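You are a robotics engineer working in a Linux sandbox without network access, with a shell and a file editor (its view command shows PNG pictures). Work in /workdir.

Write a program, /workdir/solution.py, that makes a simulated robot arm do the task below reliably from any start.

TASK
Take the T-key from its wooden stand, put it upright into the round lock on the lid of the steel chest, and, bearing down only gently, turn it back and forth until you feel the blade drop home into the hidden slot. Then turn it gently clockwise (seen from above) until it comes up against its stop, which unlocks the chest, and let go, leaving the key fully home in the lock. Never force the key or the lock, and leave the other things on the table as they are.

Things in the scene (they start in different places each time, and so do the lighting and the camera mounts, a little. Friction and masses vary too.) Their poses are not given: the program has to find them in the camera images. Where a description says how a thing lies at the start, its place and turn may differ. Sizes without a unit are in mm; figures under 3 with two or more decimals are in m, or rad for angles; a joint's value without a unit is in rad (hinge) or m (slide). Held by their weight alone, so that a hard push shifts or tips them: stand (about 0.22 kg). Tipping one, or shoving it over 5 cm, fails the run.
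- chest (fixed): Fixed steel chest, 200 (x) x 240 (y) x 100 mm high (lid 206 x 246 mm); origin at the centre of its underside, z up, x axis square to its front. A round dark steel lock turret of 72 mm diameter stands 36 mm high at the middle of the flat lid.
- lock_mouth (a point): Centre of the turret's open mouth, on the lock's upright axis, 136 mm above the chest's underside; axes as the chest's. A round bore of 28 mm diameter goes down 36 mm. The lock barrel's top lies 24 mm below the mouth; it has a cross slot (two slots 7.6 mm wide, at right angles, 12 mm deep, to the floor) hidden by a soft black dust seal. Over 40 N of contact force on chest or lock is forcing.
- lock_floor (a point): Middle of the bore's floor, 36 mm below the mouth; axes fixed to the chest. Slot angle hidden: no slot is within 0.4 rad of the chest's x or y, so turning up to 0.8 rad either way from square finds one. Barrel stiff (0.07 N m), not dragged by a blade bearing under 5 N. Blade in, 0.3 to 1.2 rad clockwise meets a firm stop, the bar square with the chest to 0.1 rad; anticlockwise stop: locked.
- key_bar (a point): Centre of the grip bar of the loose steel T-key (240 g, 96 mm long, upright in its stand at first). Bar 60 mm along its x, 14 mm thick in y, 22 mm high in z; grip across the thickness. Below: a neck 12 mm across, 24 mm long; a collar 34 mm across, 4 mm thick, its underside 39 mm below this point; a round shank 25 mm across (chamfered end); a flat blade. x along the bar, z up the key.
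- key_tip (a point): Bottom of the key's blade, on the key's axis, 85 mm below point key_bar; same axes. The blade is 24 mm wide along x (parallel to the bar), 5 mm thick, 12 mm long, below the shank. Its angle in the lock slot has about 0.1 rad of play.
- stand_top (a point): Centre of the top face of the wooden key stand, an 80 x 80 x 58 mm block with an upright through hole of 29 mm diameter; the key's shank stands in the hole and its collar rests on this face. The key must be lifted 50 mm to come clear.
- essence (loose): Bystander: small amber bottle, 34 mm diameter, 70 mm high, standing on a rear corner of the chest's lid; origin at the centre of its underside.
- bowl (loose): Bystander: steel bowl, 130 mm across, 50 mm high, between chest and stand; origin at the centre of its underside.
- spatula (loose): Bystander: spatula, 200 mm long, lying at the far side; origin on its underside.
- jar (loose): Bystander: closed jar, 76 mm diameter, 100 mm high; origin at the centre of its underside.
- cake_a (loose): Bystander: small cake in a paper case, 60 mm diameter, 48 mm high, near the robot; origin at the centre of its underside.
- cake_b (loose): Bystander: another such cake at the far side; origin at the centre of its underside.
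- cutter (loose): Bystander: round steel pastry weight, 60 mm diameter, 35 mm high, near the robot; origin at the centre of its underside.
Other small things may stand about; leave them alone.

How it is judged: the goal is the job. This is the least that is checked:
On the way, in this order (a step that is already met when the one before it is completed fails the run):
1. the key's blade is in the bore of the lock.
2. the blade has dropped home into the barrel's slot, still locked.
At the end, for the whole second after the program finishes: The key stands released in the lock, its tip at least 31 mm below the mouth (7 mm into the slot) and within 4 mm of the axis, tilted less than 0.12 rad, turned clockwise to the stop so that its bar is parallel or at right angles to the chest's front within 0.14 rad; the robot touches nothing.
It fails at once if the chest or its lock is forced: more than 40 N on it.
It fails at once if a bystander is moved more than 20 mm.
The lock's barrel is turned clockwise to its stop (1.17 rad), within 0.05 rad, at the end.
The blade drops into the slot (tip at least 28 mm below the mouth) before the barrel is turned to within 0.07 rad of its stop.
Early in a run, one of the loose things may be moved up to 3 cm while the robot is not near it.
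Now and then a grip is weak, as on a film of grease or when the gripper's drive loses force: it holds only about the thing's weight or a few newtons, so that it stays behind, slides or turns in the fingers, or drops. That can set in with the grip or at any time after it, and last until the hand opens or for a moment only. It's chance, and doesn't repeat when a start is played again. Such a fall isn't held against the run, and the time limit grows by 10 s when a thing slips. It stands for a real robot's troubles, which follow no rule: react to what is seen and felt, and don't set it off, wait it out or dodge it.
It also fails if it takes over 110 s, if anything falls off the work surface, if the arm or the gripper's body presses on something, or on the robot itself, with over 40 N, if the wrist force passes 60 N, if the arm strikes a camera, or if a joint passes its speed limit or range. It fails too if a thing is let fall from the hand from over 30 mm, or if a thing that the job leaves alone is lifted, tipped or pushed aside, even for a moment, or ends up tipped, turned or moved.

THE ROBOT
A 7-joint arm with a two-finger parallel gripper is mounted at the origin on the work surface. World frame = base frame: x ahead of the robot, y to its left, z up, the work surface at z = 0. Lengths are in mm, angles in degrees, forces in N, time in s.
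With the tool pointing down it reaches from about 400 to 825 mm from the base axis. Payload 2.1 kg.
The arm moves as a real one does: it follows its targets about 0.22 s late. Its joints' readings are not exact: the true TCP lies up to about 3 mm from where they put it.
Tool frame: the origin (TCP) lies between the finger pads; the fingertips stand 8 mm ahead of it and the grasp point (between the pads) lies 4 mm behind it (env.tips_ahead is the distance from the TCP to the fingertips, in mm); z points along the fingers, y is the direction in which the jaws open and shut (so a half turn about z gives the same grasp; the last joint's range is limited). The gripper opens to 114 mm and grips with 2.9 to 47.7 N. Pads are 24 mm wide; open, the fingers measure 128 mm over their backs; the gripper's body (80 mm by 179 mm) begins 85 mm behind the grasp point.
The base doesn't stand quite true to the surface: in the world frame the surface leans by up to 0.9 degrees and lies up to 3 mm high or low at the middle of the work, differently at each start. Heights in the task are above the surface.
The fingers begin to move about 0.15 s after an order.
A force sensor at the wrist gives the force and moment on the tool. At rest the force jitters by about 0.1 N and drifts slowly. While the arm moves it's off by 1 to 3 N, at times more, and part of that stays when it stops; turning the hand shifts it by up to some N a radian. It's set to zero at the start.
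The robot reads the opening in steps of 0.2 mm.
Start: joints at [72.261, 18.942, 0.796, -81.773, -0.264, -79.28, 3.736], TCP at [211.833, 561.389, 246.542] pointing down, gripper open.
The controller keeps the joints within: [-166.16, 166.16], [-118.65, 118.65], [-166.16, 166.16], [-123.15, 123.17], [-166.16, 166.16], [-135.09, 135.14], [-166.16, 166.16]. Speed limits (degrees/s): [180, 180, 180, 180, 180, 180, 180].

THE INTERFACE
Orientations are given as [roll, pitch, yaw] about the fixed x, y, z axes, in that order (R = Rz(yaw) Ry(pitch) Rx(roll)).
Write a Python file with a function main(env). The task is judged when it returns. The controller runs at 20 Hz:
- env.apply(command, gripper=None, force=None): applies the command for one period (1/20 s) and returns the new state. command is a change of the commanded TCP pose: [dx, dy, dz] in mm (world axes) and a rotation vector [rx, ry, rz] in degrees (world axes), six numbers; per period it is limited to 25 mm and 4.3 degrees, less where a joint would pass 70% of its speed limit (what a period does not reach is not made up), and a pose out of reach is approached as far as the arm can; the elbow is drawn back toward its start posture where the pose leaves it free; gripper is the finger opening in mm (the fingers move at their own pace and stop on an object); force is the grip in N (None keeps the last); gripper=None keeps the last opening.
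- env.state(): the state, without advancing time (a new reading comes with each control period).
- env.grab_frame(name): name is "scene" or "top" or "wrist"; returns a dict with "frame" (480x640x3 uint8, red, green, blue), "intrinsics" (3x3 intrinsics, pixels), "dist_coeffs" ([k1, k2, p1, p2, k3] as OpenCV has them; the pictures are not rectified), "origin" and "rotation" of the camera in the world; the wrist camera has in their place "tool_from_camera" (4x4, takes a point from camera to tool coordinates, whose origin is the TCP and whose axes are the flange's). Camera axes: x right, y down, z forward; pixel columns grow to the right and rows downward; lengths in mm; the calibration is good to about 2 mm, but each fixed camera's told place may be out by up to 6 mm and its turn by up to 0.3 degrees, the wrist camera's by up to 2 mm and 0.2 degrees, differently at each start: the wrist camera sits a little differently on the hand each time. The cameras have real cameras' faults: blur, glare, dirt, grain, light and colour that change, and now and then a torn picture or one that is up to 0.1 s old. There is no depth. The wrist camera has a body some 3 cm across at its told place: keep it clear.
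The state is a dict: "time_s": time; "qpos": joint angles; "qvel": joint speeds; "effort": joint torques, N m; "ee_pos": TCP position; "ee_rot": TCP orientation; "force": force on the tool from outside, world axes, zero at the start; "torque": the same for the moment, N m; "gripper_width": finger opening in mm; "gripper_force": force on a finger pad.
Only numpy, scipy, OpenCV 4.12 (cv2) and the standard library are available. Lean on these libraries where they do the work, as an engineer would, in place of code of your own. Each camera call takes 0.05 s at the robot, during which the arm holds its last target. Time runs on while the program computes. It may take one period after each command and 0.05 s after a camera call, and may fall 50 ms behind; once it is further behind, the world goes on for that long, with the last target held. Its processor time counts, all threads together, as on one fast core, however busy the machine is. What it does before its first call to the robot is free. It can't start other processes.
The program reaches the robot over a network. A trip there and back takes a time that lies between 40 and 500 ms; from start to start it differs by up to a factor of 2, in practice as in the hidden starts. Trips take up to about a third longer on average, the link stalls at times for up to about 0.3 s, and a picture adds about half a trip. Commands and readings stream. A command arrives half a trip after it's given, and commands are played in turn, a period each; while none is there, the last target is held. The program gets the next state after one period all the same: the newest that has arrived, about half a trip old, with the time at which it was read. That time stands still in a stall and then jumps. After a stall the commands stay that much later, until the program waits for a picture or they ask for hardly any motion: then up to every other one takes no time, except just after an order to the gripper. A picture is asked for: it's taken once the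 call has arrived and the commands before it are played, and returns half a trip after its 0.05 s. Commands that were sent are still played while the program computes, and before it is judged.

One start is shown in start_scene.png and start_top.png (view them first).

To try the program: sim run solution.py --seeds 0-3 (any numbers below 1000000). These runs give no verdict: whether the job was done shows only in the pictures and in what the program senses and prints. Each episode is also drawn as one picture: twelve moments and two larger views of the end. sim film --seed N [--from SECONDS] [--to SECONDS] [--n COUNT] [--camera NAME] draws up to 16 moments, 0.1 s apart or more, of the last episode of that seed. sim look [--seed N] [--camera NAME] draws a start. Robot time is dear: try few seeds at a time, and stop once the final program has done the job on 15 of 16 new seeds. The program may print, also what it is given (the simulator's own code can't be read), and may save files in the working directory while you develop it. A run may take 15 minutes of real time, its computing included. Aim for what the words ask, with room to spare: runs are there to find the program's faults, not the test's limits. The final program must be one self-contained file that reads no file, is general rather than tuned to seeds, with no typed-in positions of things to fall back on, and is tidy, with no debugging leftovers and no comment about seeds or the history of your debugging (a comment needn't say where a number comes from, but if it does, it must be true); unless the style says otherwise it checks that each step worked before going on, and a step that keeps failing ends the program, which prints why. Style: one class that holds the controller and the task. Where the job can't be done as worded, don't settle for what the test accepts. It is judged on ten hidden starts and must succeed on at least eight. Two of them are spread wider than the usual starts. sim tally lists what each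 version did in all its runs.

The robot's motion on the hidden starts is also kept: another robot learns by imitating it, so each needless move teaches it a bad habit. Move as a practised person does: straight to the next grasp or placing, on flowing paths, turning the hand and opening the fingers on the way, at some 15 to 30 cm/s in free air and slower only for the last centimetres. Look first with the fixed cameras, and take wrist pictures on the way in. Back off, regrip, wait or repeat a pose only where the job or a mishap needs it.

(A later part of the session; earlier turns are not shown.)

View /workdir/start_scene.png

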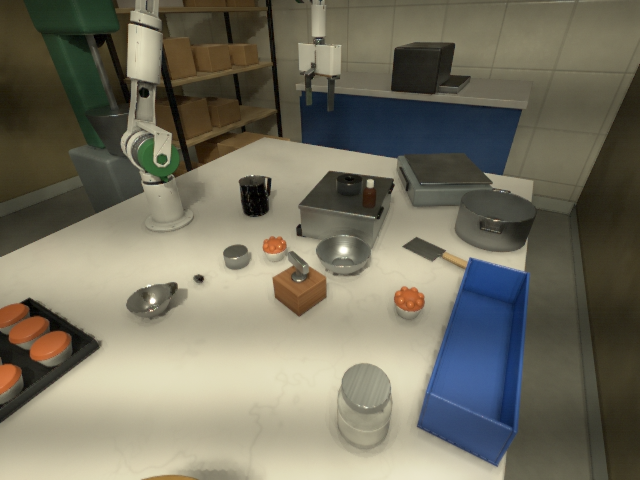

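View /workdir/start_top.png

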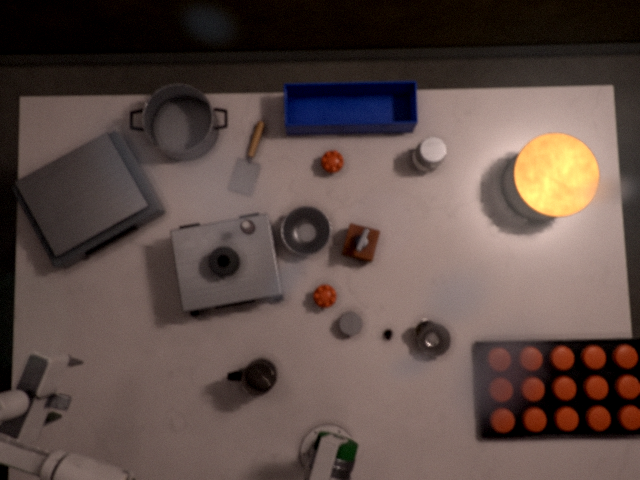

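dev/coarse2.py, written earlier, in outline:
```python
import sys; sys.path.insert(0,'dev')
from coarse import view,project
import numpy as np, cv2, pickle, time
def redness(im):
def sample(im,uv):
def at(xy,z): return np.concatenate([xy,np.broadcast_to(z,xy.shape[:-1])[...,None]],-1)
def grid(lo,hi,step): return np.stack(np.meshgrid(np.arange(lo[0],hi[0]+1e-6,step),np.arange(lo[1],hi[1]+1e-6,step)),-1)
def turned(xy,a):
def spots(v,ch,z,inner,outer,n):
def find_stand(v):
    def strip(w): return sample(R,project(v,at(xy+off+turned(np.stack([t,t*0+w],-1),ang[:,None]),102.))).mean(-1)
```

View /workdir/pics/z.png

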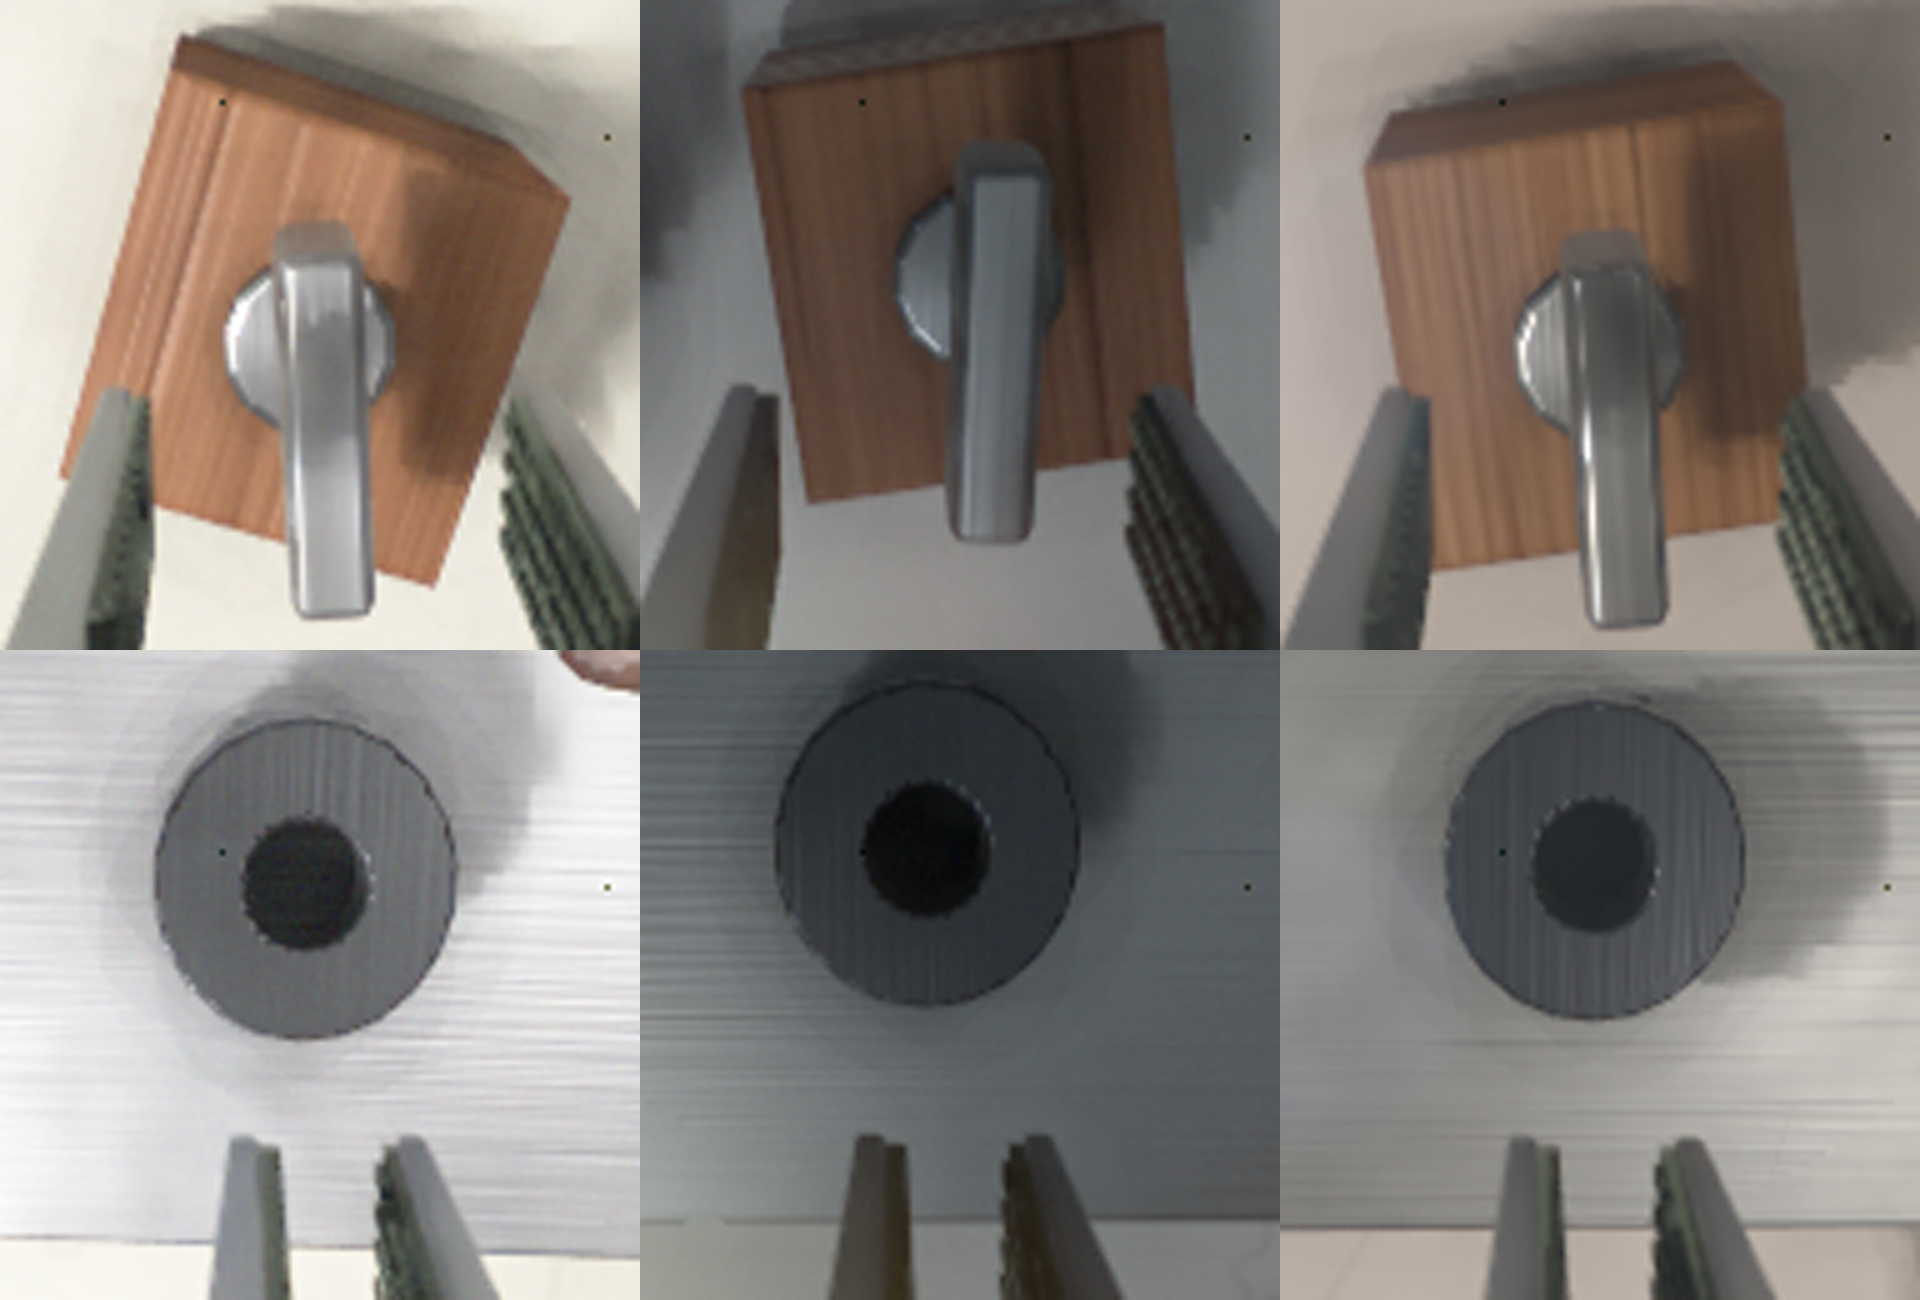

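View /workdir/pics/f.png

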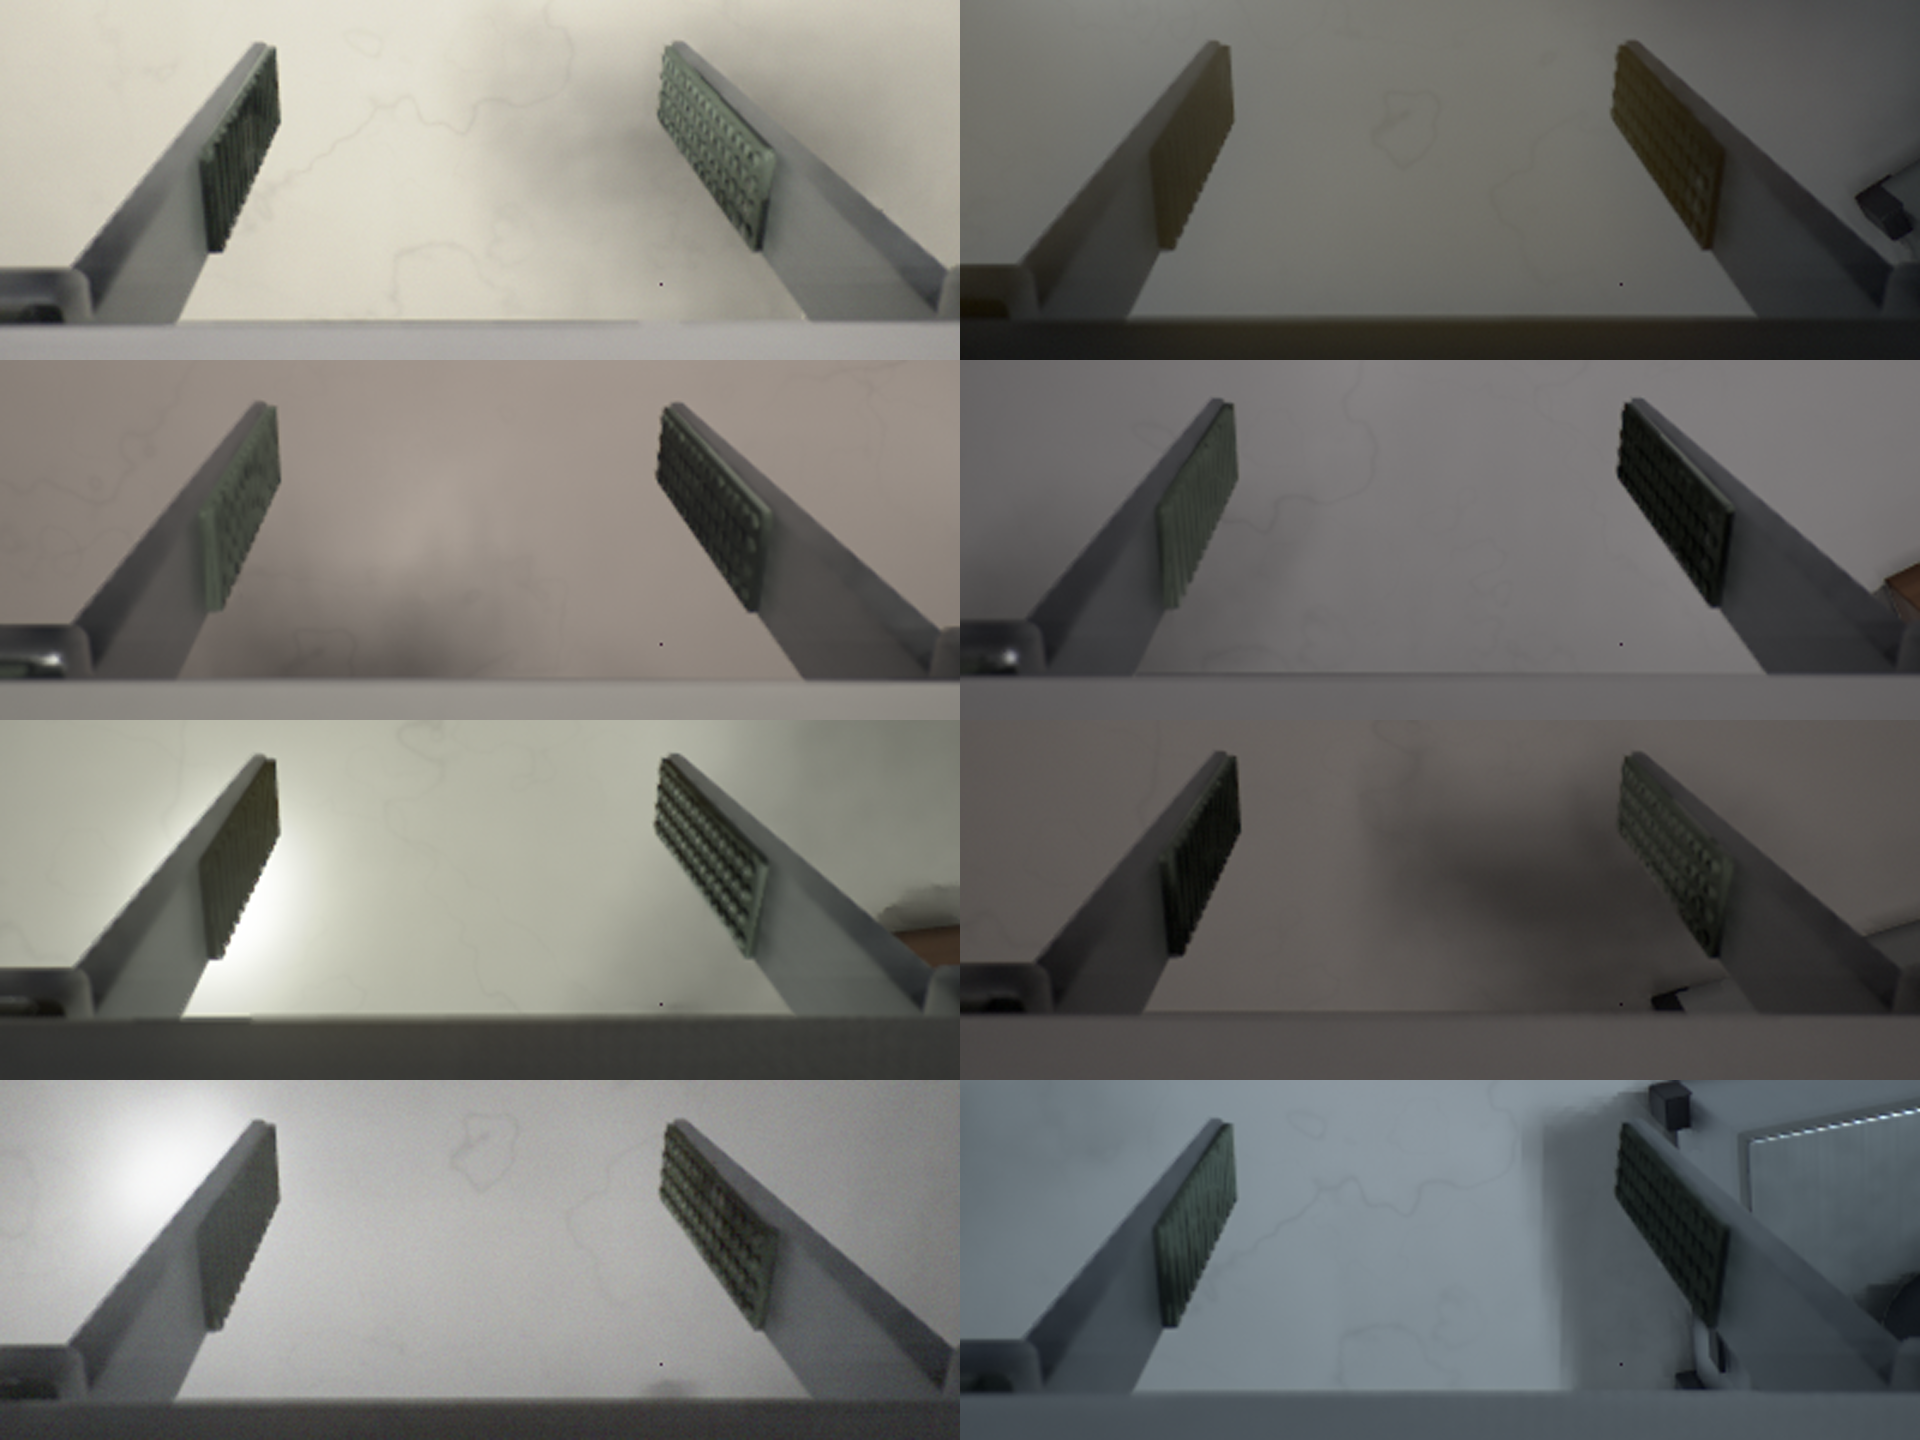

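```bash
cd /workdir; cat > dev/fing.py <<'E'
import sys; sys.path.insert(0,'dev')
from coarse2 import *
np.set_printoptions(suppress=True,linewidth=200,precision=2)
# image lines (from the zoom) -> refined per seed
def U(x,y): return np.array([(x+.5)/2.4-.5+130,(y+.5)/2.4-.5+240])
lines={'Lout':(U(245,55),U(90,245)),'Rout':(U(695,55),U(925,255)),'Lpad':(U(275,135),U(227,240)),'Rpad':(U(665,130),U(745,240)),
'Lin':(U(205,262),U(182,312)),'Rin':(U(765,262),U(800,310)),'Ltip':(U(276,55),U(280,115)),'Rtip':(U(663,55),U(658,110)),'body':(U(230,318),U(760,318))}
res={k:[] for k in lines}
for s in range(16):
    d=pickle.load(open(f'data/s{s}.pkl','rb')); im=cv2.GaussianBlur(d['wrist']['frame'].astype(np.float32),(0,0),.7)
    for k,(a,b) in lines.items():
        t=np.linspace(0,1,24); P=a+(b-a)*t[:,None]; n=(b-a)[::-1]*[1,-1]/np.linalg.norm(b-a); w=np.arange(-4,4.01,.25)
        S=sample(im,P[:,None]+n*w[:,None]); G=np.linalg.norm(S[:,4:]-S[:,:-4],axis=-1); ww=w[2:-2]
        j=G.argmax(1); W=np.maximum(G-.7*G.max(1,keepdims=True),0)*(abs(ww-ww[j][:,None])<1.5); o=(W*ww).sum(1)/W.sum(1)
        ok=abs(o-np.median(o))<1.5; c=np.polyfit(t[ok],o[ok],1)
        res[k].append([a+n*c[1],b+n*(c[0]+c[1])])
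v=view(d['wrist'],np.eye(4))
def back(uv,ax,val):
    r=v['R']@np.r_[(uv-v['K'][:2,2])/np.diag(v['K'])[:2],1]; return v['o']+r*(val-v['o'][ax])/r[ax]
for k in lines:
    A=np.array(res[k]); m=np.median(A,0); m=A.mean(0)
    ax,val={'out':(0,12.),'pad':(0,-12.),'in':(0,-12.),'tip':(2,8.),'ody':(0,40.)}[k[1:]]
    print(k,m.ravel(),np.linalg.norm(A.std(0),axis=-1),back(m[0],ax,val),back(m[1],ax,val))
print(d['state']['gripper_width'])
E
python3 dev/fing.py
```

```text
Lout [230.44 261.52 165.53 340.42] [1.52 1.88] [ 12.   -61.94  -6.42] [ 12.   -65.08 -82.83]
Rout [420.25 261.52 516.12 344.82] [1.26 1.81] [12.   62.19 -6.57] [ 12.    65.85 -85.27]
Lpad [242.72 295.24 222.63 338.95] [1.07 1.28] [-12.   -56.01  -3.98] [-12.   -55.97 -48.73]
Rpad [406.98 293.74 439.55 340.13] [1.48 1.74] [-12.    57.41  -2.03] [-12.    57.43 -49.68]
Lin [213.34 348.05 203.5  368.77] [1.29 1.22] [-12.   -58.53 -55.53] [-12.   -58.41 -68.86]
Rin [448.69 348.7  463.21 368.76] [1.69 1.82] [-12.    58.99 -56.02] [-12.    59.04 -68.86]
Ltip [244.04 262.67 245.53 287.68] [1.19 1.14] [  5.57 -56.78   8.  ] [-12.64 -56.84   8.  ]
Rtip [405.09 262.55 403.07 285.47] [1.22 1.2 ] [ 5.6  57.97  8.  ] [-11.04  58.05   8.  ]
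body [225.54 371.   446.38 371.15] [1.41 1.55] [  40.    -26.11 -129.58] [  40.     14.29 -129.62]
113.55999999999999
```

```bash
cd /workdir; cat >> dev/fing.py <<'E'
from scipy.optimize import least_squares
from scipy.spatial.transform import Rotation as Rot
h=56.78
def model(m):
    o={}
    for S,s in (('L',-1),('R',1)):
        o[S+'out']=[(12,s*(h+m[0]),-6),(12,s*(h+m[1]),-84)]; o[S+'pad']=[(-12,s*(h+m[2]),-4),(-12,s*(h+m[2]),-48)]
        o[S+'in']=[(-12,s*(h+m[3]),-56),(-12,s*(h+m[3]),-68)]; o[S+'tip']=[(5,s*(h+m[4]),8),(-11,s*(h+m[4]),8)]
    o['body']=[(m[6],-25,m[5]),(m[6],15,m[5])]
    return o
def r(x):
    M=model(x[:7]); out=[[(x[6]-40)/10]]
    for s in range(16):
        q=x[7+6*s:13+6*s]; vv=dict(v,o=v['o']+q[:3],R=Rot.from_rotvec(np.radians(q[3:])).as_matrix()@v['R'])
        for k in lines:
            a,b=project(vv,np.array(M[k],float)); n=(b-a)[::-1]*[1,-1]/np.linalg.norm(b-a)
            out.append((np.array(res[k][s])-a)@n/.25)
        out+= [q[:3]/1.,q[3:]/.15]
    return np.concatenate(out)
x=least_squares(r,np.r_[5,9,0,2,.5,-129,40,np.zeros(96)],loss='soft_l1').x
print(x[:7]); Q=x[7:].reshape(16,6); print(Q); print(Q.mean(0),Q.std(0)); E=r(x)[1:].reshape(16,-1)[:,:18]*.25; print(E.mean(0),E.std(0),sep='\n')
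E
python3 dev/fing.py | tail -21
```

```text
113.55999999999999
[   6.19    9.56    0.31    2.42    0.6  -169.83   76.01]
[[ 0.86 -1.03 -0.07  0.04  0.19 -0.02]
 [ 1.06  0.52 -0.3  -0.06  0.12  0.  ]
 [ 1.48 -0.09 -0.77  0.32  0.1  -0.09]
 [ 0.15 -0.39  0.74  0.09 -0.01 -0.03]
 [ 1.02 -0.07 -0.21  0.09 -0.6   0.18]
 [ 0.59 -0.38  0.25  0.14 -0.63  0.13]
 [ 0.04 -0.37  0.87  0.19  0.15  0.13]
 [ 0.45  0.08  0.39  0.04  0.    0.04]
 [ 0.75  0.45  0.06  0.14  0.08 -0.03]
 [ 0.54 -0.52  0.3   0.21 -0.08  0.09]
 [ 1.48  0.63 -0.79 -0.02  0.   -0.  ]
 [ 1.57 -0.29 -0.87  0.34  0.07 -0.05]
 [-0.1  -0.51  1.03 -0.01 -0.05 -0.05]
 [ 0.31 -0.49  0.55  0.35  0.04  0.05]
 [ 0.91 -0.6  -0.13  0.13  0.08 -0.02]
 [ 0.69 -0.24  0.12 -0.31  0.16 -0.01]]
[ 0.74 -0.21  0.07  0.1  -0.02  0.02] [0.49 0.43 0.56 0.16 0.24 0.07]
[-0.11  0.35 -0.52 -0.14  0.25  0.52  0.31  0.61 -0.29 -0.05 -0.21 -0.08  0.05 -0.04 -0.05  0.05 -0.02  0.02]
[1.36 1.77 0.38 0.43 0.2  0.26 0.28 0.48 0.24 0.24 0.19 0.24 0.22 0.15 0.15 0.1  0.18 0.18]
```

```bash
cd /workdir; python3 - <<'E'
s=open('dev/fing.py').read()
s=s.replace("res={k:[] for k in lines}","""lines={k:(np.array(q[:2],float),np.array(q[2:],float)) for k,q in dict(Lout=(230.4,261.5,165.5,340.4),Rout=(420.2,261.5,513,342),Lpad=(242.7,295.2,222.6,339),Rpad=(407,293.7,439.5,340.1),Lin=(213.3,348,204.5,366.5),Rin=(448.7,348.7,461.7,366.7),Ltip=(244,264,245.5,286),Rtip=(405,264,403,285),body=(225,371,446,371)).items()}
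res={k:[] for k in lines}""").replace("(x[6]-40)/10","(x[6]-40)*100").replace("w=np.arange(-4,4.01,.25)","w=np.arange(-5,5.01,.25)")
s=s.replace("ok=abs(o-np.median(o))<1.5; c=np.polyfit(t[ok],o[ok],1)","from scipy.stats import siegelslopes; c=siegelslopes(o,t); ok=abs(o-c[0]*t-c[1])<.7; c=np.polyfit(t[ok],o[ok],1)")
open('dev/fing.py','w').write(s+"\nprint(E)")
E
python3 dev/fing.py
```

```text
Lout [230.09 261.25 164.48 339.56] [1.26 1.97] [ 12.   -62.3   -5.95] [ 12.   -65.73 -82.35]
Rout [420.2  261.5  513.12 341.87] [1.33 2.15] [12.   62.18 -6.53] [ 12.    65.92 -83.67]
Lpad [242.66 295.18 222.44 338.92] [1.22 1.59] [-12.   -56.07  -3.9 ] [-12.   -56.08 -48.71]
Rpad [407.04 293.67 439.47 340.12] [1.66 1.72] [-12.    57.48  -1.94] [-12.    57.39 -49.67]
Lin [213.17 347.94 204.19 366.35] [1.61 1.75] [-12.   -58.64 -55.45] [-12.   -58.63 -67.44]
Rin [448.72 348.69 461.66 366.73] [1.72 1.84] [-12.    59.01 -56.  ] [-12.    59.   -67.67]
Ltip [244.1  263.99 245.43 286.  ] [1.22 1.2 ] [  4.63 -56.8    8.  ] [-11.39 -56.83   8.  ]
Rtip [404.99 264.   403.09 285.01] [1.25 1.22] [ 4.57 57.99  8.  ] [-10.7   58.03   8.  ]
body [225.   370.3  446.   370.42] [1.83 2.02] [  40.    -26.26 -129.42] [  40.     14.31 -129.45]
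113.55999999999999
[   6.84   10.41    0.65    2.85    0.61 -127.97   40.  ]
[[ 1.71 -1.13 -0.09  0.01  0.11  0.01]
 [ 1.57  1.07 -0.15  0.08  0.05  0.03]
 [ 2.38 -0.27 -0.55  0.28  0.   -0.1 ]
 [ 0.64 -0.37  0.44  0.11  0.06 -0.02]
 [ 0.86 -0.13 -0.1   0.13 -0.24  0.1 ]
 [ 0.5  -0.12  0.68  0.23 -0.47  0.14]
 [ 0.77 -0.63  0.91  0.13  0.1   0.12]
 [ 0.72  0.39  0.13  0.13  0.11  0.05]
 [ 1.31  0.9   0.03  0.26  0.06  0.01]
 [ 1.05 -0.67  0.09  0.18 -0.03  0.09]
 [ 1.97  0.81 -1.11  0.02  0.03  0.02]
 [ 2.32 -0.32 -1.01  0.29  0.07  0.01]
 [ 0.29 -0.11  1.01  0.07 -0.02  0.01]
 [ 0.9  -0.77  0.38  0.28  0.06  0.03]
 [ 1.73 -0.79 -0.14  0.09  0.01 -0.03]
 [ 0.51  0.99  0.71 -0.03  0.06 -0.1 ]]
[ 1.2  -0.07  0.08  0.14 -0.    0.02] [0.65 0.68 0.6  0.1  0.15 0.07]
[-0.35 -0.11 -0.49 -0.14  0.29  0.54  0.5   0.71 -0.12 -0.06 -0.14 -0.12  0.06  0.01 -0.05 -0.01 -0.1   0.11]
[0.16 0.24 0.23 0.13 0.16 0.18 0.51 0.46 0.07 0.16 0.16 0.3  0.18 0.15 0.3  0.22 0.12 0.12]
[[-0.39  0.03 -0.35 -0.16  0.27  0.59  0.23  0.65 -0.07  0.   -0.1   0.09 -0.2  -0.18 -0.19  0.21  0.12 -0.08]
 [-0.35 -0.21 -0.33 -0.21  0.41  0.7   0.22  0.65 -0.13 -0.01 -0.09 -0.07  0.03  0.02  0.07  0.04 -0.23  0.25]
 [-0.4  -0.16 -0.42 -0.12  0.4   0.83  0.21  0.63 -0.09  0.04 -0.08  0.02  0.04 -0.02 -0.15 -0.01  0.07 -0.08]
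 [-0.38 -0.18 -0.47 -0.23  0.35  0.55  0.28  0.79 -0.08  0.09 -0.07  0.04 -0.05 -0.13 -0.    0.03  0.01 -0.  ]
 [ 0.05 -0.15 -0.91  0.18  0.36  0.24  1.06  2.45 -0.16 -0.21 -0.01 -0.41  0.43  0.3  -0.8  -0.71 -0.08 -0.02]
 [-0.03 -0.69 -0.96  0.    0.6   0.52  2.24  0.24 -0.02 -0.6  -0.13  0.09  0.55  0.39 -0.74 -0.31 -0.16  0.03]
 [-0.29 -0.11 -0.45 -0.24  0.28  0.68  0.86  0.58 -0.16  0.02 -0.13 -0.01 -0.05 -0.08  0.12  0.08 -0.16  0.2 ]
 [-0.32 -0.23 -0.89  0.09  0.43  0.6   0.4   0.56 -0.09 -0.03 -0.74 -1.19  0.1   0.05  0.06  0.05 -0.29  0.27]
 [-0.45 -0.15 -0.45 -0.12  0.23  0.6   0.51  0.62 -0.19 -0.   -0.21 -0.18  0.04  0.06  0.11  0.11 -0.28  0.34]
 [-0.42 -0.22 -0.16 -0.2   0.3   0.68  0.1   0.56 -0.05 -0.04 -0.   -0.09  0.1   0.04  0.21 -0.19 -0.23  0.2 ]
 [-0.31 -0.08 -0.43 -0.2   0.32  0.63  0.29  0.66 -0.14 -0.05 -0.17  0.05  0.04 -0.01 -0.05  0.05 -0.1   0.11]
 [-0.37 -0.03 -0.54 -0.12  0.31  0.59  0.51  0.62 -0.09 -0.11 -0.16 -0.05 -0.01  0.01 -0.08  0.19 -0.06  0.08]
 [-0.35 -0.14 -0.52 -0.35  0.08  0.24  0.18  0.57 -0.1   0.02 -0.05  0.06  0.1  -0.04  0.13 -0.01 -0.15  0.15]
 [-0.57 -0.08 -0.2  -0.28  0.24  0.61  0.37  0.62 -0.11  0.03 -0.08 -0.07 -0.05 -0.11  0.23  0.03 -0.08  0.13]
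 [-0.39 -0.03 -0.35 -0.24 -0.09  0.33  0.27  0.6  -0.1   0.1  -0.1  -0.04  0.02 -0.05  0.05  0.19 -0.05  0.08]
 [-0.61  0.59 -0.45 -0.05  0.07  0.21  0.3   0.6  -0.35 -0.17 -0.17 -0.08 -0.06 -0.13  0.18  0.13 -0.01  0.05]]
```

```bash
cd /workdir; cat > dev/fine.py <<'E'
import sys; sys.path.insert(0,'dev')
from coarse2 import *
from scipy.spatial.transform import Rotation as Rot
np.set_printoptions(suppress=True,linewidth=200,precision=2)
DBG=[]
def segment(a,b,n):
    a,b=np.array(a,float),np.array(b,float)
    return np.stack([np.linspace(a,b,n),np.tile((b-a)/np.linalg.norm(b-a),(n,1))])
def circle(r,z,n):
    a=np.linspace(0,2*np.pi,n,endpoint=False); u=np.c_[np.cos(a),np.sin(a)]
    return np.stack([at(r*u,z),at(turned(u,np.pi/2),0.)])
def rectangle(hx,hy,z,n,use=.85):
    c=np.array([(hx,-hy,z),(hx,hy,z),(-hx,hy,z),(-hx,-hy,z)]); k=(1-use)/2
    return np.hstack([segment(a+(b-a)*k,b-(b-a)*k,n) for a,b in zip(c,np.roll(c,-1,0))])
def placed(E,p,R): 
    E=E@R.T; E[0]+=p; return E
def frame(yaw,rx=0.,ry=0.): return Rot.from_rotvec([rx,ry,0]).as_matrix()@Rot.from_rotvec([0,0,yaw]).as_matrix()
def outline(E,eye,zlow):
    out=np.cross(E[1],[0,0,1.]); E=E.copy(); E[0][((eye-E[0])*out).sum(-1)>0,2]=zlow; return E
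def fit_edges(v,model,x0,sigma,reaches,keep=None):
    img=cv2.GaussianBlur(v['img'].astype(np.float32),(0,0),.6); x0=np.array(x0,float); x=x0.copy(); sigma=np.array(sigma,float)
    for reach in reaches:
        P,T=model(x); uv=project(v,P); t=project(v,P+T)-uv; t/=np.linalg.norm(t,axis=-1,keepdims=True); n=turned(t,np.pi/2)
        w=np.arange(-reach-1,reach+1.01,.5)
        S=sum(sample(img,(uv+t*k)[:,None]+n[:,None]*w[:,None]) for k in(-1,0,1))/3
        G=np.linalg.norm(S[:,2:]-S[:,:-2],axis=-1); w=w[1:-1]
        j=1+(G*np.exp(-.5*(w/reach)**2))[:,1:-1].argmax(1); i=np.arange(len(j)); a,b,c=G[i,j-1],G[i,j],G[i,j+1]
        e=w[j]+np.clip(.25*(a-c)/np.minimum(a-2*b+c,-1e-3),-.5,.5)
        q=b/(b+4)*(b>=np.maximum(a,c)*.9)
        if keep is not None: q*=keep(uv)
        J=np.stack([((project(v,model(x+d)[0])-uv)*n).sum(-1)*100 for d in np.diag(sigma)/100],-1)
        d=np.zeros(len(x))
        for s in (reach,reach/2,reach/3,reach/4,reach/5):
            W=q/(1+((e-J@d)/max(s,.35))**2)**2/.7**2
            d=np.linalg.solve(J.T@(W[:,None]*J)+np.eye(len(x)),J.T@(W*e)-(x-x0)/sigma)
        x+=d*sigma
    ok=(abs(e-J@d)<.8)&(q>.4)
    DBG[:]=[v,project(v,model(x)[0]),uv+n*e[:,None],ok]
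    return x,ok
def draw(k=4,half=80,c=None):
    v,uv,f,ok=DBG; c=(uv.mean(0) if c is None else np.array(c)).astype(int)
    M=np.array([[k,0,-k*(c[0]-half)],[0,k,-k*(c[1]-half)]],float)
    im=cv2.warpAffine(v['img'][:,:,::-1].copy(),M,(int(2*half*k),)*2,flags=cv2.INTER_CUBIC)
    im=(255*(im/255.)**.7).astype(np.uint8)
    for a,o in zip(uv,ok): cv2.circle(im,tuple((M@[*a,1]*8).astype(int)),10,(0,255,0) if o else (0,0,255),-1,cv2.LINE_AA,3)
    return im
def hand_calib(f):
    v=view(f,np.eye(4))
    E=np.hstack([segment((12,s*62.24,-6.2),(12,s*65.83,-83),30) for s in(1,-1)]+[segment((-12,s*58.8,-55),(-12,s*58.8,-67),8) for s in (1,-1)]+[segment((40,-26,-129.43),(40,14,-129.43),20)])
    def model(x):
        R=Rot.from_rotvec(x[3:]).as_matrix().T
        return placed(E,v['o']-R@(v['o']+x[:3]),R)
    x,ok=fit_edges(v,model,np.zeros(6),[.8]*3+[.0015]*3,(5,2,1.5))
    M=np.array(f['tool_from_camera']); M[:3,3]+=x[:3]; M[:3,:3]=Rot.from_rotvec(x[3:]).as_matrix()@M[:3,:3]
    return M,x,ok.mean()
def T_of(st):
    T=np.eye(4); T[:3,:3]=Rot.from_euler('xyz',st['ee_rot'],degrees=True).as_matrix(); T[:3,3]=st['ee_pos']; return T
def fit_key(v,xy,sy,ky):
    def local(yaw): return (v['o']-[*xy,0])@frame(yaw)
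    stand=outline(rectangle(40,40,58,16),local(sy),0)
    col=outline(circle(17,61.5,40),local(ky),58.5); col=col[:,abs(col[0,:,1])>11]
    bar=outline(np.hstack([segment((24,7,106),(-24,7,106),14),segment((-24,-7,106),(24,-7,106),14),segment((30,-3.5,106),(30,3.5,106),5),segment((-30,3.5,106),(-30,-3.5,106),5)]),local(ky),88)
    key=np.hstack([col,bar])
    def model(x): return np.hstack([placed(stand,[x[0]+x[5],x[1]+x[6],x[2]],frame(x[4])),placed(key,x[:3],frame(x[3]))])
    x,ok=fit_edges(v,model,[*xy,0,ky,sy,0,0],[6,6,4,.1,.1,1,1],(8,5,3,2,1.5))
    return x,ok[:64].mean(),ok[64:].mean()
def fit_lock(v,xy,yaw):
    lid=rectangle(103,123,100,24); A=circle(1,0,60); B=circle(1,0,36)
    def model(x):
        R=frame(x[3],x[4],x[5]); return placed(np.hstack([lid-[[[0,0,136]],[[0,0,0]]],A*(36+x[6]),B*(14+x[7])]),x[:3],R)
    x,ok=fit_edges(v,model,[*xy,136,yaw,0,0,0,0],[8,8,4,.05,.008,.008,.3,.3],(10,6,3,2,1.5))
    return x,ok[:96].mean(),ok[96:156].mean(),ok[156:].mean()
if __name__=='__main__':
    for s in range(16):
        d=pickle.load(open(f'data/s{s}.pkl','rb')); _,x,ok=hand_calib(d['wrist']); print(s,x[:3],np.degrees(x[3:]),round(ok,2))
    rows=[]
    for s in range(3):
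        d=pickle.load(open(f'data/p{s}.pkl','rb')); M=hand_calib(pickle.load(open(f'data/s{s}.pkl','rb'))['wrist'])[0]; row=[]
        for tag,f,st in d['pics']:
            v=view(dict(f,tool_from_camera=M),T_of(st)); v0=view(f,T_of(st)); t0=time.process_time()
            if tag=='key':
                r0=fit_key(v0,*d['k'][:3]); r=fit_key(v,*d['k'][:3]); r[0][3:5]*=57.3; row.append(draw(3,53))
            else:
                r0=fit_lock(v0,*d['c'][:2]); r=fit_lock(v,*d['c'][:2]); r[0][3:6]*=57.3; row.append(draw(1.2,132.5))
            print(s,tag,r[0],np.array(r[1:]),r0[0][:3],round((time.process_time()-t0)/2,3))
        rows.append(np.hstack(row))
    cv2.imwrite('pics/fit.png',np.vstack(rows))
E
python3 dev/fine.py
```

View /workdir/pics/fit.png

```text
0 [ 0.69 -0.82 -0.27] [-0.01  0.02  0.01] 0.97
1 [ 0.42  1.01 -0.27] [-0.04  0.01 -0.03] 1.0
2 [ 1.09 -0.24 -0.56] [ 0.02  0.03 -0.02] 1.0
3 [-0.38 -0.17  0.27] [-0.01 -0.   -0.01] 1.0
4 [-0.73 -0.24 -0.02] [-0.01 -0.01  0.01] 0.78
5 [-1.57 -0.39  0.56] [ 0.01 -0.04  0.02] 0.9
6 [-0.19 -0.74  0.64] [0.   0.   0.02] 1.0
7 [-0.23  0.35 -0.08] [-0.02  0.    0.  ] 0.95
8 [0.18 0.61 0.03] [-0.02  0.01 -0.02] 0.94
9 [-0.25 -0.82  0.15] [ 0.01 -0.03  0.02] 0.94
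10 [ 0.73  0.88 -1.15] [-0.04  0.02 -0.04] 1.0
11 [ 1.13 -0.59 -1.09] [ 0.02  0.05 -0.01] 0.96
12 [-0.82  0.06  0.84] [-0.02 -0.03 -0.  ] 1.0
13 [-0.18 -0.94  0.3 ] [ 0.03 -0.02  0.01] 0.95
14 [ 0.54 -0.57 -0.27] [-0.    0.01 -0.  ] 0.99
15 [-0.59  1.44  0.56] [-0.05 -0.   -0.04] 0.99
0 key [559.7  189.42   3.5   30.42   9.84   0.75  -1.31] [0.98 0.58] [559.35 188.36   3.28] 0.037
0 key [559.35 188.5    2.25  30.19   9.77   0.62  -1.36] [0.92 0.55] [559.   187.46   2.01] 0.045
0 key [563.23 188.53   3.26  30.53   9.73   1.31  -0.63] [0.78 0.5 ] [562.78 187.04   3.09] 0.04
0 lock [ 579.82 -194.92  130.57  -16.11    0.7     0.48    0.19    0.35] [0.84 0.98 0.97] [ 578.86 -195.46  130.39] 0.042
0 lock [ 578.55 -196.03  130.6   -16.2     0.61    0.35    0.24    0.33] [0.8 0.9 1. ] [ 577.56 -196.58  130.32] 0.034
0 lock [ 579.02 -198.32  132.57  -16.14    0.07    0.44    0.11    0.41] [0.65 0.93 0.89] [ 579.19 -199.41  132.33] 0.026
1 key [ 607.69 -117.89   -0.05  -15.52   85.83    0.3     0.34] [0.3  0.38] [ 606.34 -129.73   -3.74] 0.025
1 key [ 604.84 -117.75   -2.96  -14.87   85.68    0.69    2.81] [0.62 0.43] [ 604.67 -116.27   -3.13] 0.023
1 key [ 604.34 -117.87   -2.24  -13.78   85.94    0.41    2.85] [0.45 0.37] [ 603.62 -116.72   -5.15] 0.022
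1 lock [590.5  185.39 129.06  15.96   0.17   0.8   -0.13   0.38] [0.83 0.85 0.97] [589.67 186.47 128.77] 0.026
1 lock [589.57 185.01 127.52  15.65  -0.11   0.18  -0.     0.49] [0.68 0.73 1.  ] [588.75 186.1  127.29] 0.026
1 lock [592.73 184.12 131.06  15.65   0.3    0.76  -0.03   0.33] [0.71 0.87 0.92] [591.43 183.75 130.81] 0.026
2 key [580.77 169.77  -0.33 -25.55  65.25   0.13   0.27] [0.94 0.52] [580.17 171.44  -0.77] 0.021
2 key [580.09 169.54  -1.75 -37.03  65.25  -0.2   -0.34] [0.91 0.45] [579.69 170.83  -2.15] 0.02
2 key [579.8  169.04  -1.51 -28.71  65.34   0.11   0.26] [0.81 0.62] [578.65 169.45  -1.96] 0.024
2 lock [ 435.6  -304.4   125.52  -13.5     0.77   -0.27    0.04    0.29] [0.69 1.   0.78] [ 434.28 -304.44  124.97] 0.022
2 lock [ 433.68 -305.13  125.49  -13.64    0.74   -0.15    0.12    0.39] [0.78 0.93 0.81] [ 432.42 -305.13  125.14] 0.023
2 lock [ 435.17 -306.91  127.95  -13.82    0.07    0.13   -0.14    0.31] [0.78 0.93 0.75] [ 434.72 -308.13  127.38] 0.023
```

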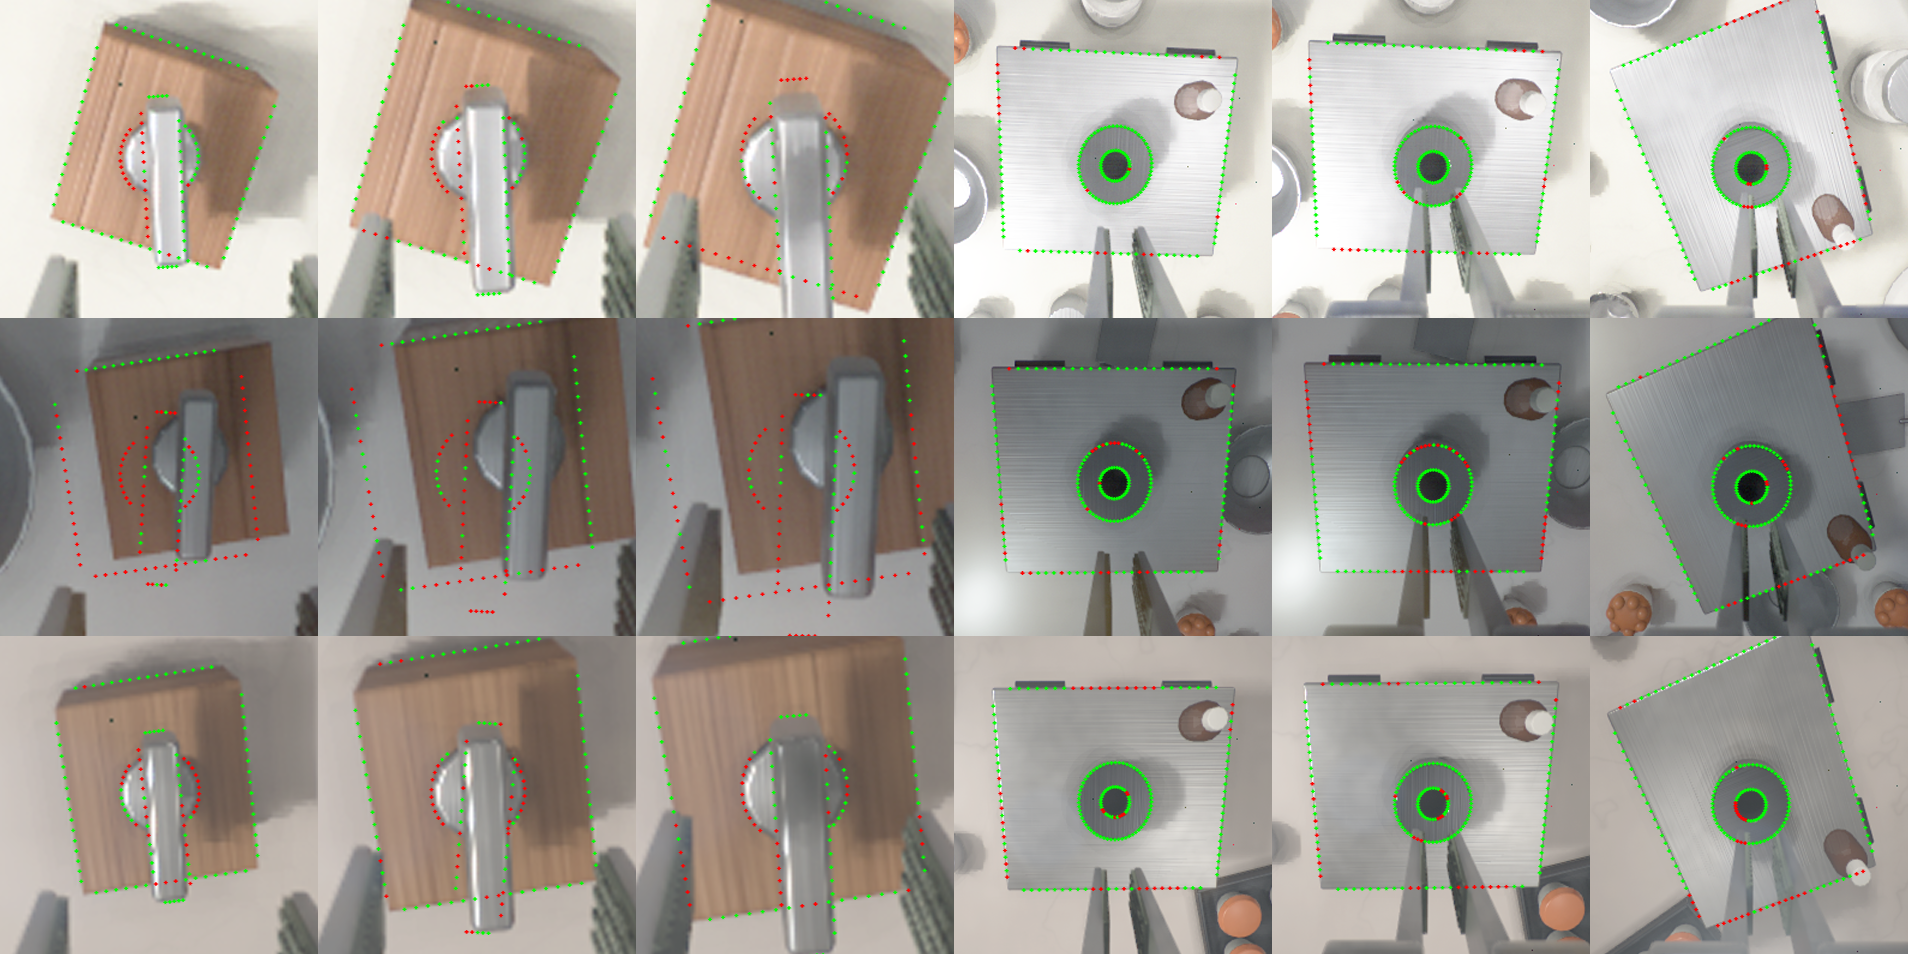

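```bash
cd /workdir; cat > dev/ba.py <<'E'
import sys; sys.path.insert(0,'dev')
from fine import *
from scipy.optimize import least_squares
obs=[];X0=[]
zc=[108.9,106.3,104.3]
for s in range(3):
    d=pickle.load(open(f'data/p{s}.pkl','rb')); M=hand_calib(pickle.load(open(f'data/s{s}.pkl','rb'))['wrist'])[0]
    for tag,f,st in d['pics'][3:]:
        v=view(dict(f,tool_from_camera=M),T_of(st)); x=fit_lock(v,*d['c'][:2])[0]
        obs.append((s,f,M,T_of(st),DBG[2].copy(),np.linalg.norm(DBG[2]-DBG[1],axis=1)<1.3))
    X0+=list(x[:6])
lid=rectangle(103,123,100,24); A=circle(1,0,60); B=circle(1,0,36)
names='fx fy cx cy k1 dx dy dz rx ry rz lid R r'.split()
def r(x,sig,wz):
    g=x[:14]; out=[g/sig]
    for s,f,M,T,uv,ok in obs:
        q=x[14+6*s:20+6*s]; M=M.copy(); M[:3,3]+=g[5:8]; M[:3,:3]=Rot.from_rotvec(np.radians(g[8:11])).as_matrix()@M[:3,:3]
        K=np.array(f['intrinsics']).copy(); K[0,0]+=g[0];K[1,1]+=g[1];K[0,2]+=g[2];K[1,2]+=g[3]
        v=view(dict(f,tool_from_camera=M,intrinsics=K,dist_coeffs=[g[4],0,0,0,0]),T)
        P,D=placed(np.hstack([rectangle(103+g[11],123+g[11],-36,24),A*(36+g[12]),B*(14+g[13])]),q[:3],frame(*q[3:]))
        p=project(v,P); t=project(v,P+D)-p; t/=np.linalg.norm(t,axis=1,keepdims=True)
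        out.append(((uv-p)*turned(t,np.pi/2)).sum(1)[ok]/.4)
    for s in range(3): out.append([(x[16+6*s]-(zc[s]+28))*wz]); out.append(x[18+6*s:20+6*s]/.008)
    return np.concatenate(out)
for free in ['','lid R r','fx fy lid R r','fx fy cx cy k1 lid R r','dx dy dz lid R r','rx ry rz lid R r','dx dy dz rx ry rz lid R r',' '.join(names)]:
  for wz in (0,3):
    sig=np.array([10 if n in free.split() else 1e-4 for n in names])
    o=least_squares(r,np.r_[np.zeros(14),X0],args=(sig,wz),loss='soft_l1',x_scale='jac')
    print(wz,round(o.cost),{n:round(float(a),2) for n,a in zip(names,o.x) if n in free.split()},o.x[16::6]-zc-28)
E
python3 dev/ba.py
```

```text
0 2435 {} [-4.6  -4.37 -3.96]
3 2469 {} [-4.32 -4.07 -3.68]
0 1321 {'lid': -3.19, 'R': -1.07, 'r': 0.3} [3.6  4.05 3.38]
3 1350 {'lid': -3.1, 'R': -1.04, 'r': 0.31} [3.29 3.75 3.08]
0 1271 {'fx': -3.28, 'fy': -2.71, 'lid': -2.19, 'R': -0.75, 'r': 0.42} [4.04 4.5  3.84]
3 1304 {'fx': -3.16, 'fy': -2.61, 'lid': -2.13, 'R': -0.72, 'r': 0.43} [3.71 4.18 3.52]
0 1171 {'fx': -1.45, 'fy': -0.97, 'cx': -0.57, 'cy': 0.37, 'k1': -0.01, 'lid': -2.29, 'R': -0.79, 'r': 0.43} [2.61 2.75 2.42]
3 1173 {'fx': 0.68, 'fy': 1.29, 'cx': -0.58, 'cy': 0.96, 'k1': -0.0, 'lid': -2.39, 'R': -0.78, 'r': 0.44} [ 0.05  0.2  -0.1 ]
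0 1194 {'dx': 0.81, 'dy': 0.63, 'dz': -1.94, 'lid': -2.26, 'R': -0.73, 'r': 0.46} [2.96 3.07 2.71]
3 1195 {'dx': 0.82, 'dy': 0.63, 'dz': 0.94, 'lid': -2.25, 'R': -0.73, 'r': 0.46} [ 0.03  0.14 -0.17]
0 1061 {'rx': -0.43, 'ry': 0.13, 'rz': 1.36, 'lid': -2.36, 'R': -0.76, 'r': 0.44} [1.12 1.18 0.89]
3 1064 {'rx': -0.43, 'ry': 0.17, 'rz': 1.36, 'lid': -2.1, 'R': -0.67, 'r': 0.48} [0.29 0.37 0.11]
0 1059 {'dx': 0.33, 'dy': 0.76, 'dz': 8.93, 'rx': -0.32, 'ry': 0.09, 'rz': 1.52, 'lid': -2.27, 'R': -0.72, 'r': 0.45} [-8.08 -8.   -8.29]
3 1060 {'dx': 0.32, 'dy': 0.75, 'dz': 0.91, 'rx': -0.32, 'ry': 0.09, 'rz': 1.51, 'lid': -2.3, 'R': -0.74, 'r': 0.45} [ 0.04  0.1  -0.17]
0 1042 {'fx': -3.22, 'fy': -2.93, 'cx': 1.63, 'cy': 1.17, 'k1': -0.0, 'dx': -1.42, 'dy': 1.76, 'dz': 7.8, 'rx': -0.5, 'ry': 0.0, 'rz': 1.59, 'lid': -2.42, 'R': -0.82, 'r': 0.41} [-3.16 -3.19 -3.46]
3 1042 {'fx': -3.28, 'fy': -3.0, 'cx': 1.64, 'cy': 1.14, 'k1': -0.0, 'dx': -1.43, 'dy': 1.76, 'dz': 4.64, 'rx': -0.5, 'ry': 0.01, 'rz': 1.58, 'lid': -2.43, 'R': -0.83, 'r': 0.41} [ 0.1   0.06 -0.18]
```

```bash
cd /workdir; sed -i 's/lid=rectangle(103,123,100,24); A/lid=rectangle(100.9,120.9,100,24); A/; s/A\*(36+x\[6\]),B\*(14+x\[7\])/A*(35.3+x[6]),B*(14.45+x[7])/' dev/fine.py; python3 dev/fine.py | grep lock;  python3 - <<'E'
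import pickle,numpy as np
np.set_printoptions(suppress=True,linewidth=200,precision=2)
for s in range(3):
    d=pickle.load(open(f'/workdir/data/p{s}.pkl','rb')); L=d['log']
    for tag,f,st in d['pics'][3:]:
        i=max(i for i,l in enumerate(L) if l['time_s']<st['time_s'])
        print(s,round(L[i]['time_s'],2),round(st['time_s'],2),st['ee_pos']-L[i-2]['ee_pos'],st['ee_pos']-L[i]['ee_pos'],st['ee_rot'],st['qpos'])
E
```

```text
0 lock [ 580.9  -194.95  137.    -16.01    0.66    0.49    0.14    0.07] [0.83 1.   1.  ] [ 579.94 -195.49  136.83] 0.044
0 lock [ 580.31 -196.21  136.63  -16.17    0.58    0.49    0.2    -0.05] [0.79 0.88 1.  ] [ 579.35 -196.77  136.42] 0.045
0 lock [ 579.73 -197.07  137.73  -16.01    0.29    0.62    0.17    0.1 ] [0.73 0.95 1.  ] [ 579.9  -198.17  137.48] 0.047
1 lock [591.49 185.89 135.02  15.86   0.21   0.74  -0.07  -0.03] [0.79 0.87 1.  ] [590.7  186.97 134.81] 0.021
1 lock [590.96 185.64 132.91  15.74  -0.12   0.3    0.02   0.04] [0.66 0.73 1.  ] [590.19 186.74 132.75] 0.021
1 lock [592.6  185.5  136.45  15.69   0.22   0.94  -0.01  -0.06] [0.85 0.87 1.  ] [591.31 185.14 136.2 ] 0.035
2 lock [ 436.6  -304.34  131.51  -13.47    0.71   -0.47    0.06    0.03] [0.67 1.   1.  ] [ 435.29 -304.38  130.99] 0.023
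2 lock [ 435.37 -305.29  131.33  -13.63    0.8    -0.09    0.11    0.05] [0.74 0.92 1.  ] [ 434.07 -305.3   130.78] 0.022
2 lock [ 435.85 -305.54  133.5   -13.71    0.01    0.19   -0.12    0.07] [0.62 0.93 1.  ] [ 435.39 -306.75  132.96] 0.021
0 10.65 11.0 [ 2.08 -1.54 -0.89] [ 1.88  0.4  -0.86] [179.7   -0.25 -13.9 ] [ -7.11  19.12 -10.21 -78.89   3.08 -82.01  -3.29]
0 12.2 12.54 [ 1.95 -0.47 -1.37] [ 1.13 -0.22 -0.69] [179.69  -0.37 -14.1 ] [-10.87  22.27  -5.6  -77.32   1.85 -80.13  -2.26]
0 15.56 15.91 [-0.85  0.09  0.08] [-0.71  0.19  0.08] [179.71  -0.29  54.65] [-18.8   20.3    5.09 -79.34  -1.62 -80.06 -68.4 ]
1 10.26 10.52 [-0.11  1.51 -0.05] [ 0.04 -0.06  0.01] [179.66   0.16  15.87] [ 16.94  16.94   5.81 -81.27  -2.03 -82.07   6.92]
1 11.72 11.97 [ 0.33  0.03 -0.52] [-0.14  0.11 -0.25] [179.66   0.1   15.89] [ 17.87  21.23   4.52 -78.67  -1.99 -80.3    6.53]
1 14.98 15.26 [-0.5   0.2   0.07] [-0.5   0.22  0.02] [179.73   0.2   84.64] [ 15.14  20.4    8.2  -79.79  -3.21 -79.87 -61.26]
2 10.58 10.93 [ 1.92 -4.16 -1.07] [ 2.37 -0.13 -0.78] [179.95   0.2  -13.86] [-19.11   9.95 -13.73 -90.85   2.27 -79.66 -19.21]
2 12.11 12.4 [ 1.3  -0.76 -0.65] [ 0.92 -0.53 -0.42] [179.9    0.17 -14.12] [-22.81  13.13  -9.04 -90.03   1.95 -77.14 -17.94]
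2 15.39 15.7 [-0.39 -0.19  0.07] [-0.4  -0.19  0.06] [179.91   0.2   54.62] [-30.17  11.35  -0.17 -91.72  -0.18 -76.86 -84.92]
```

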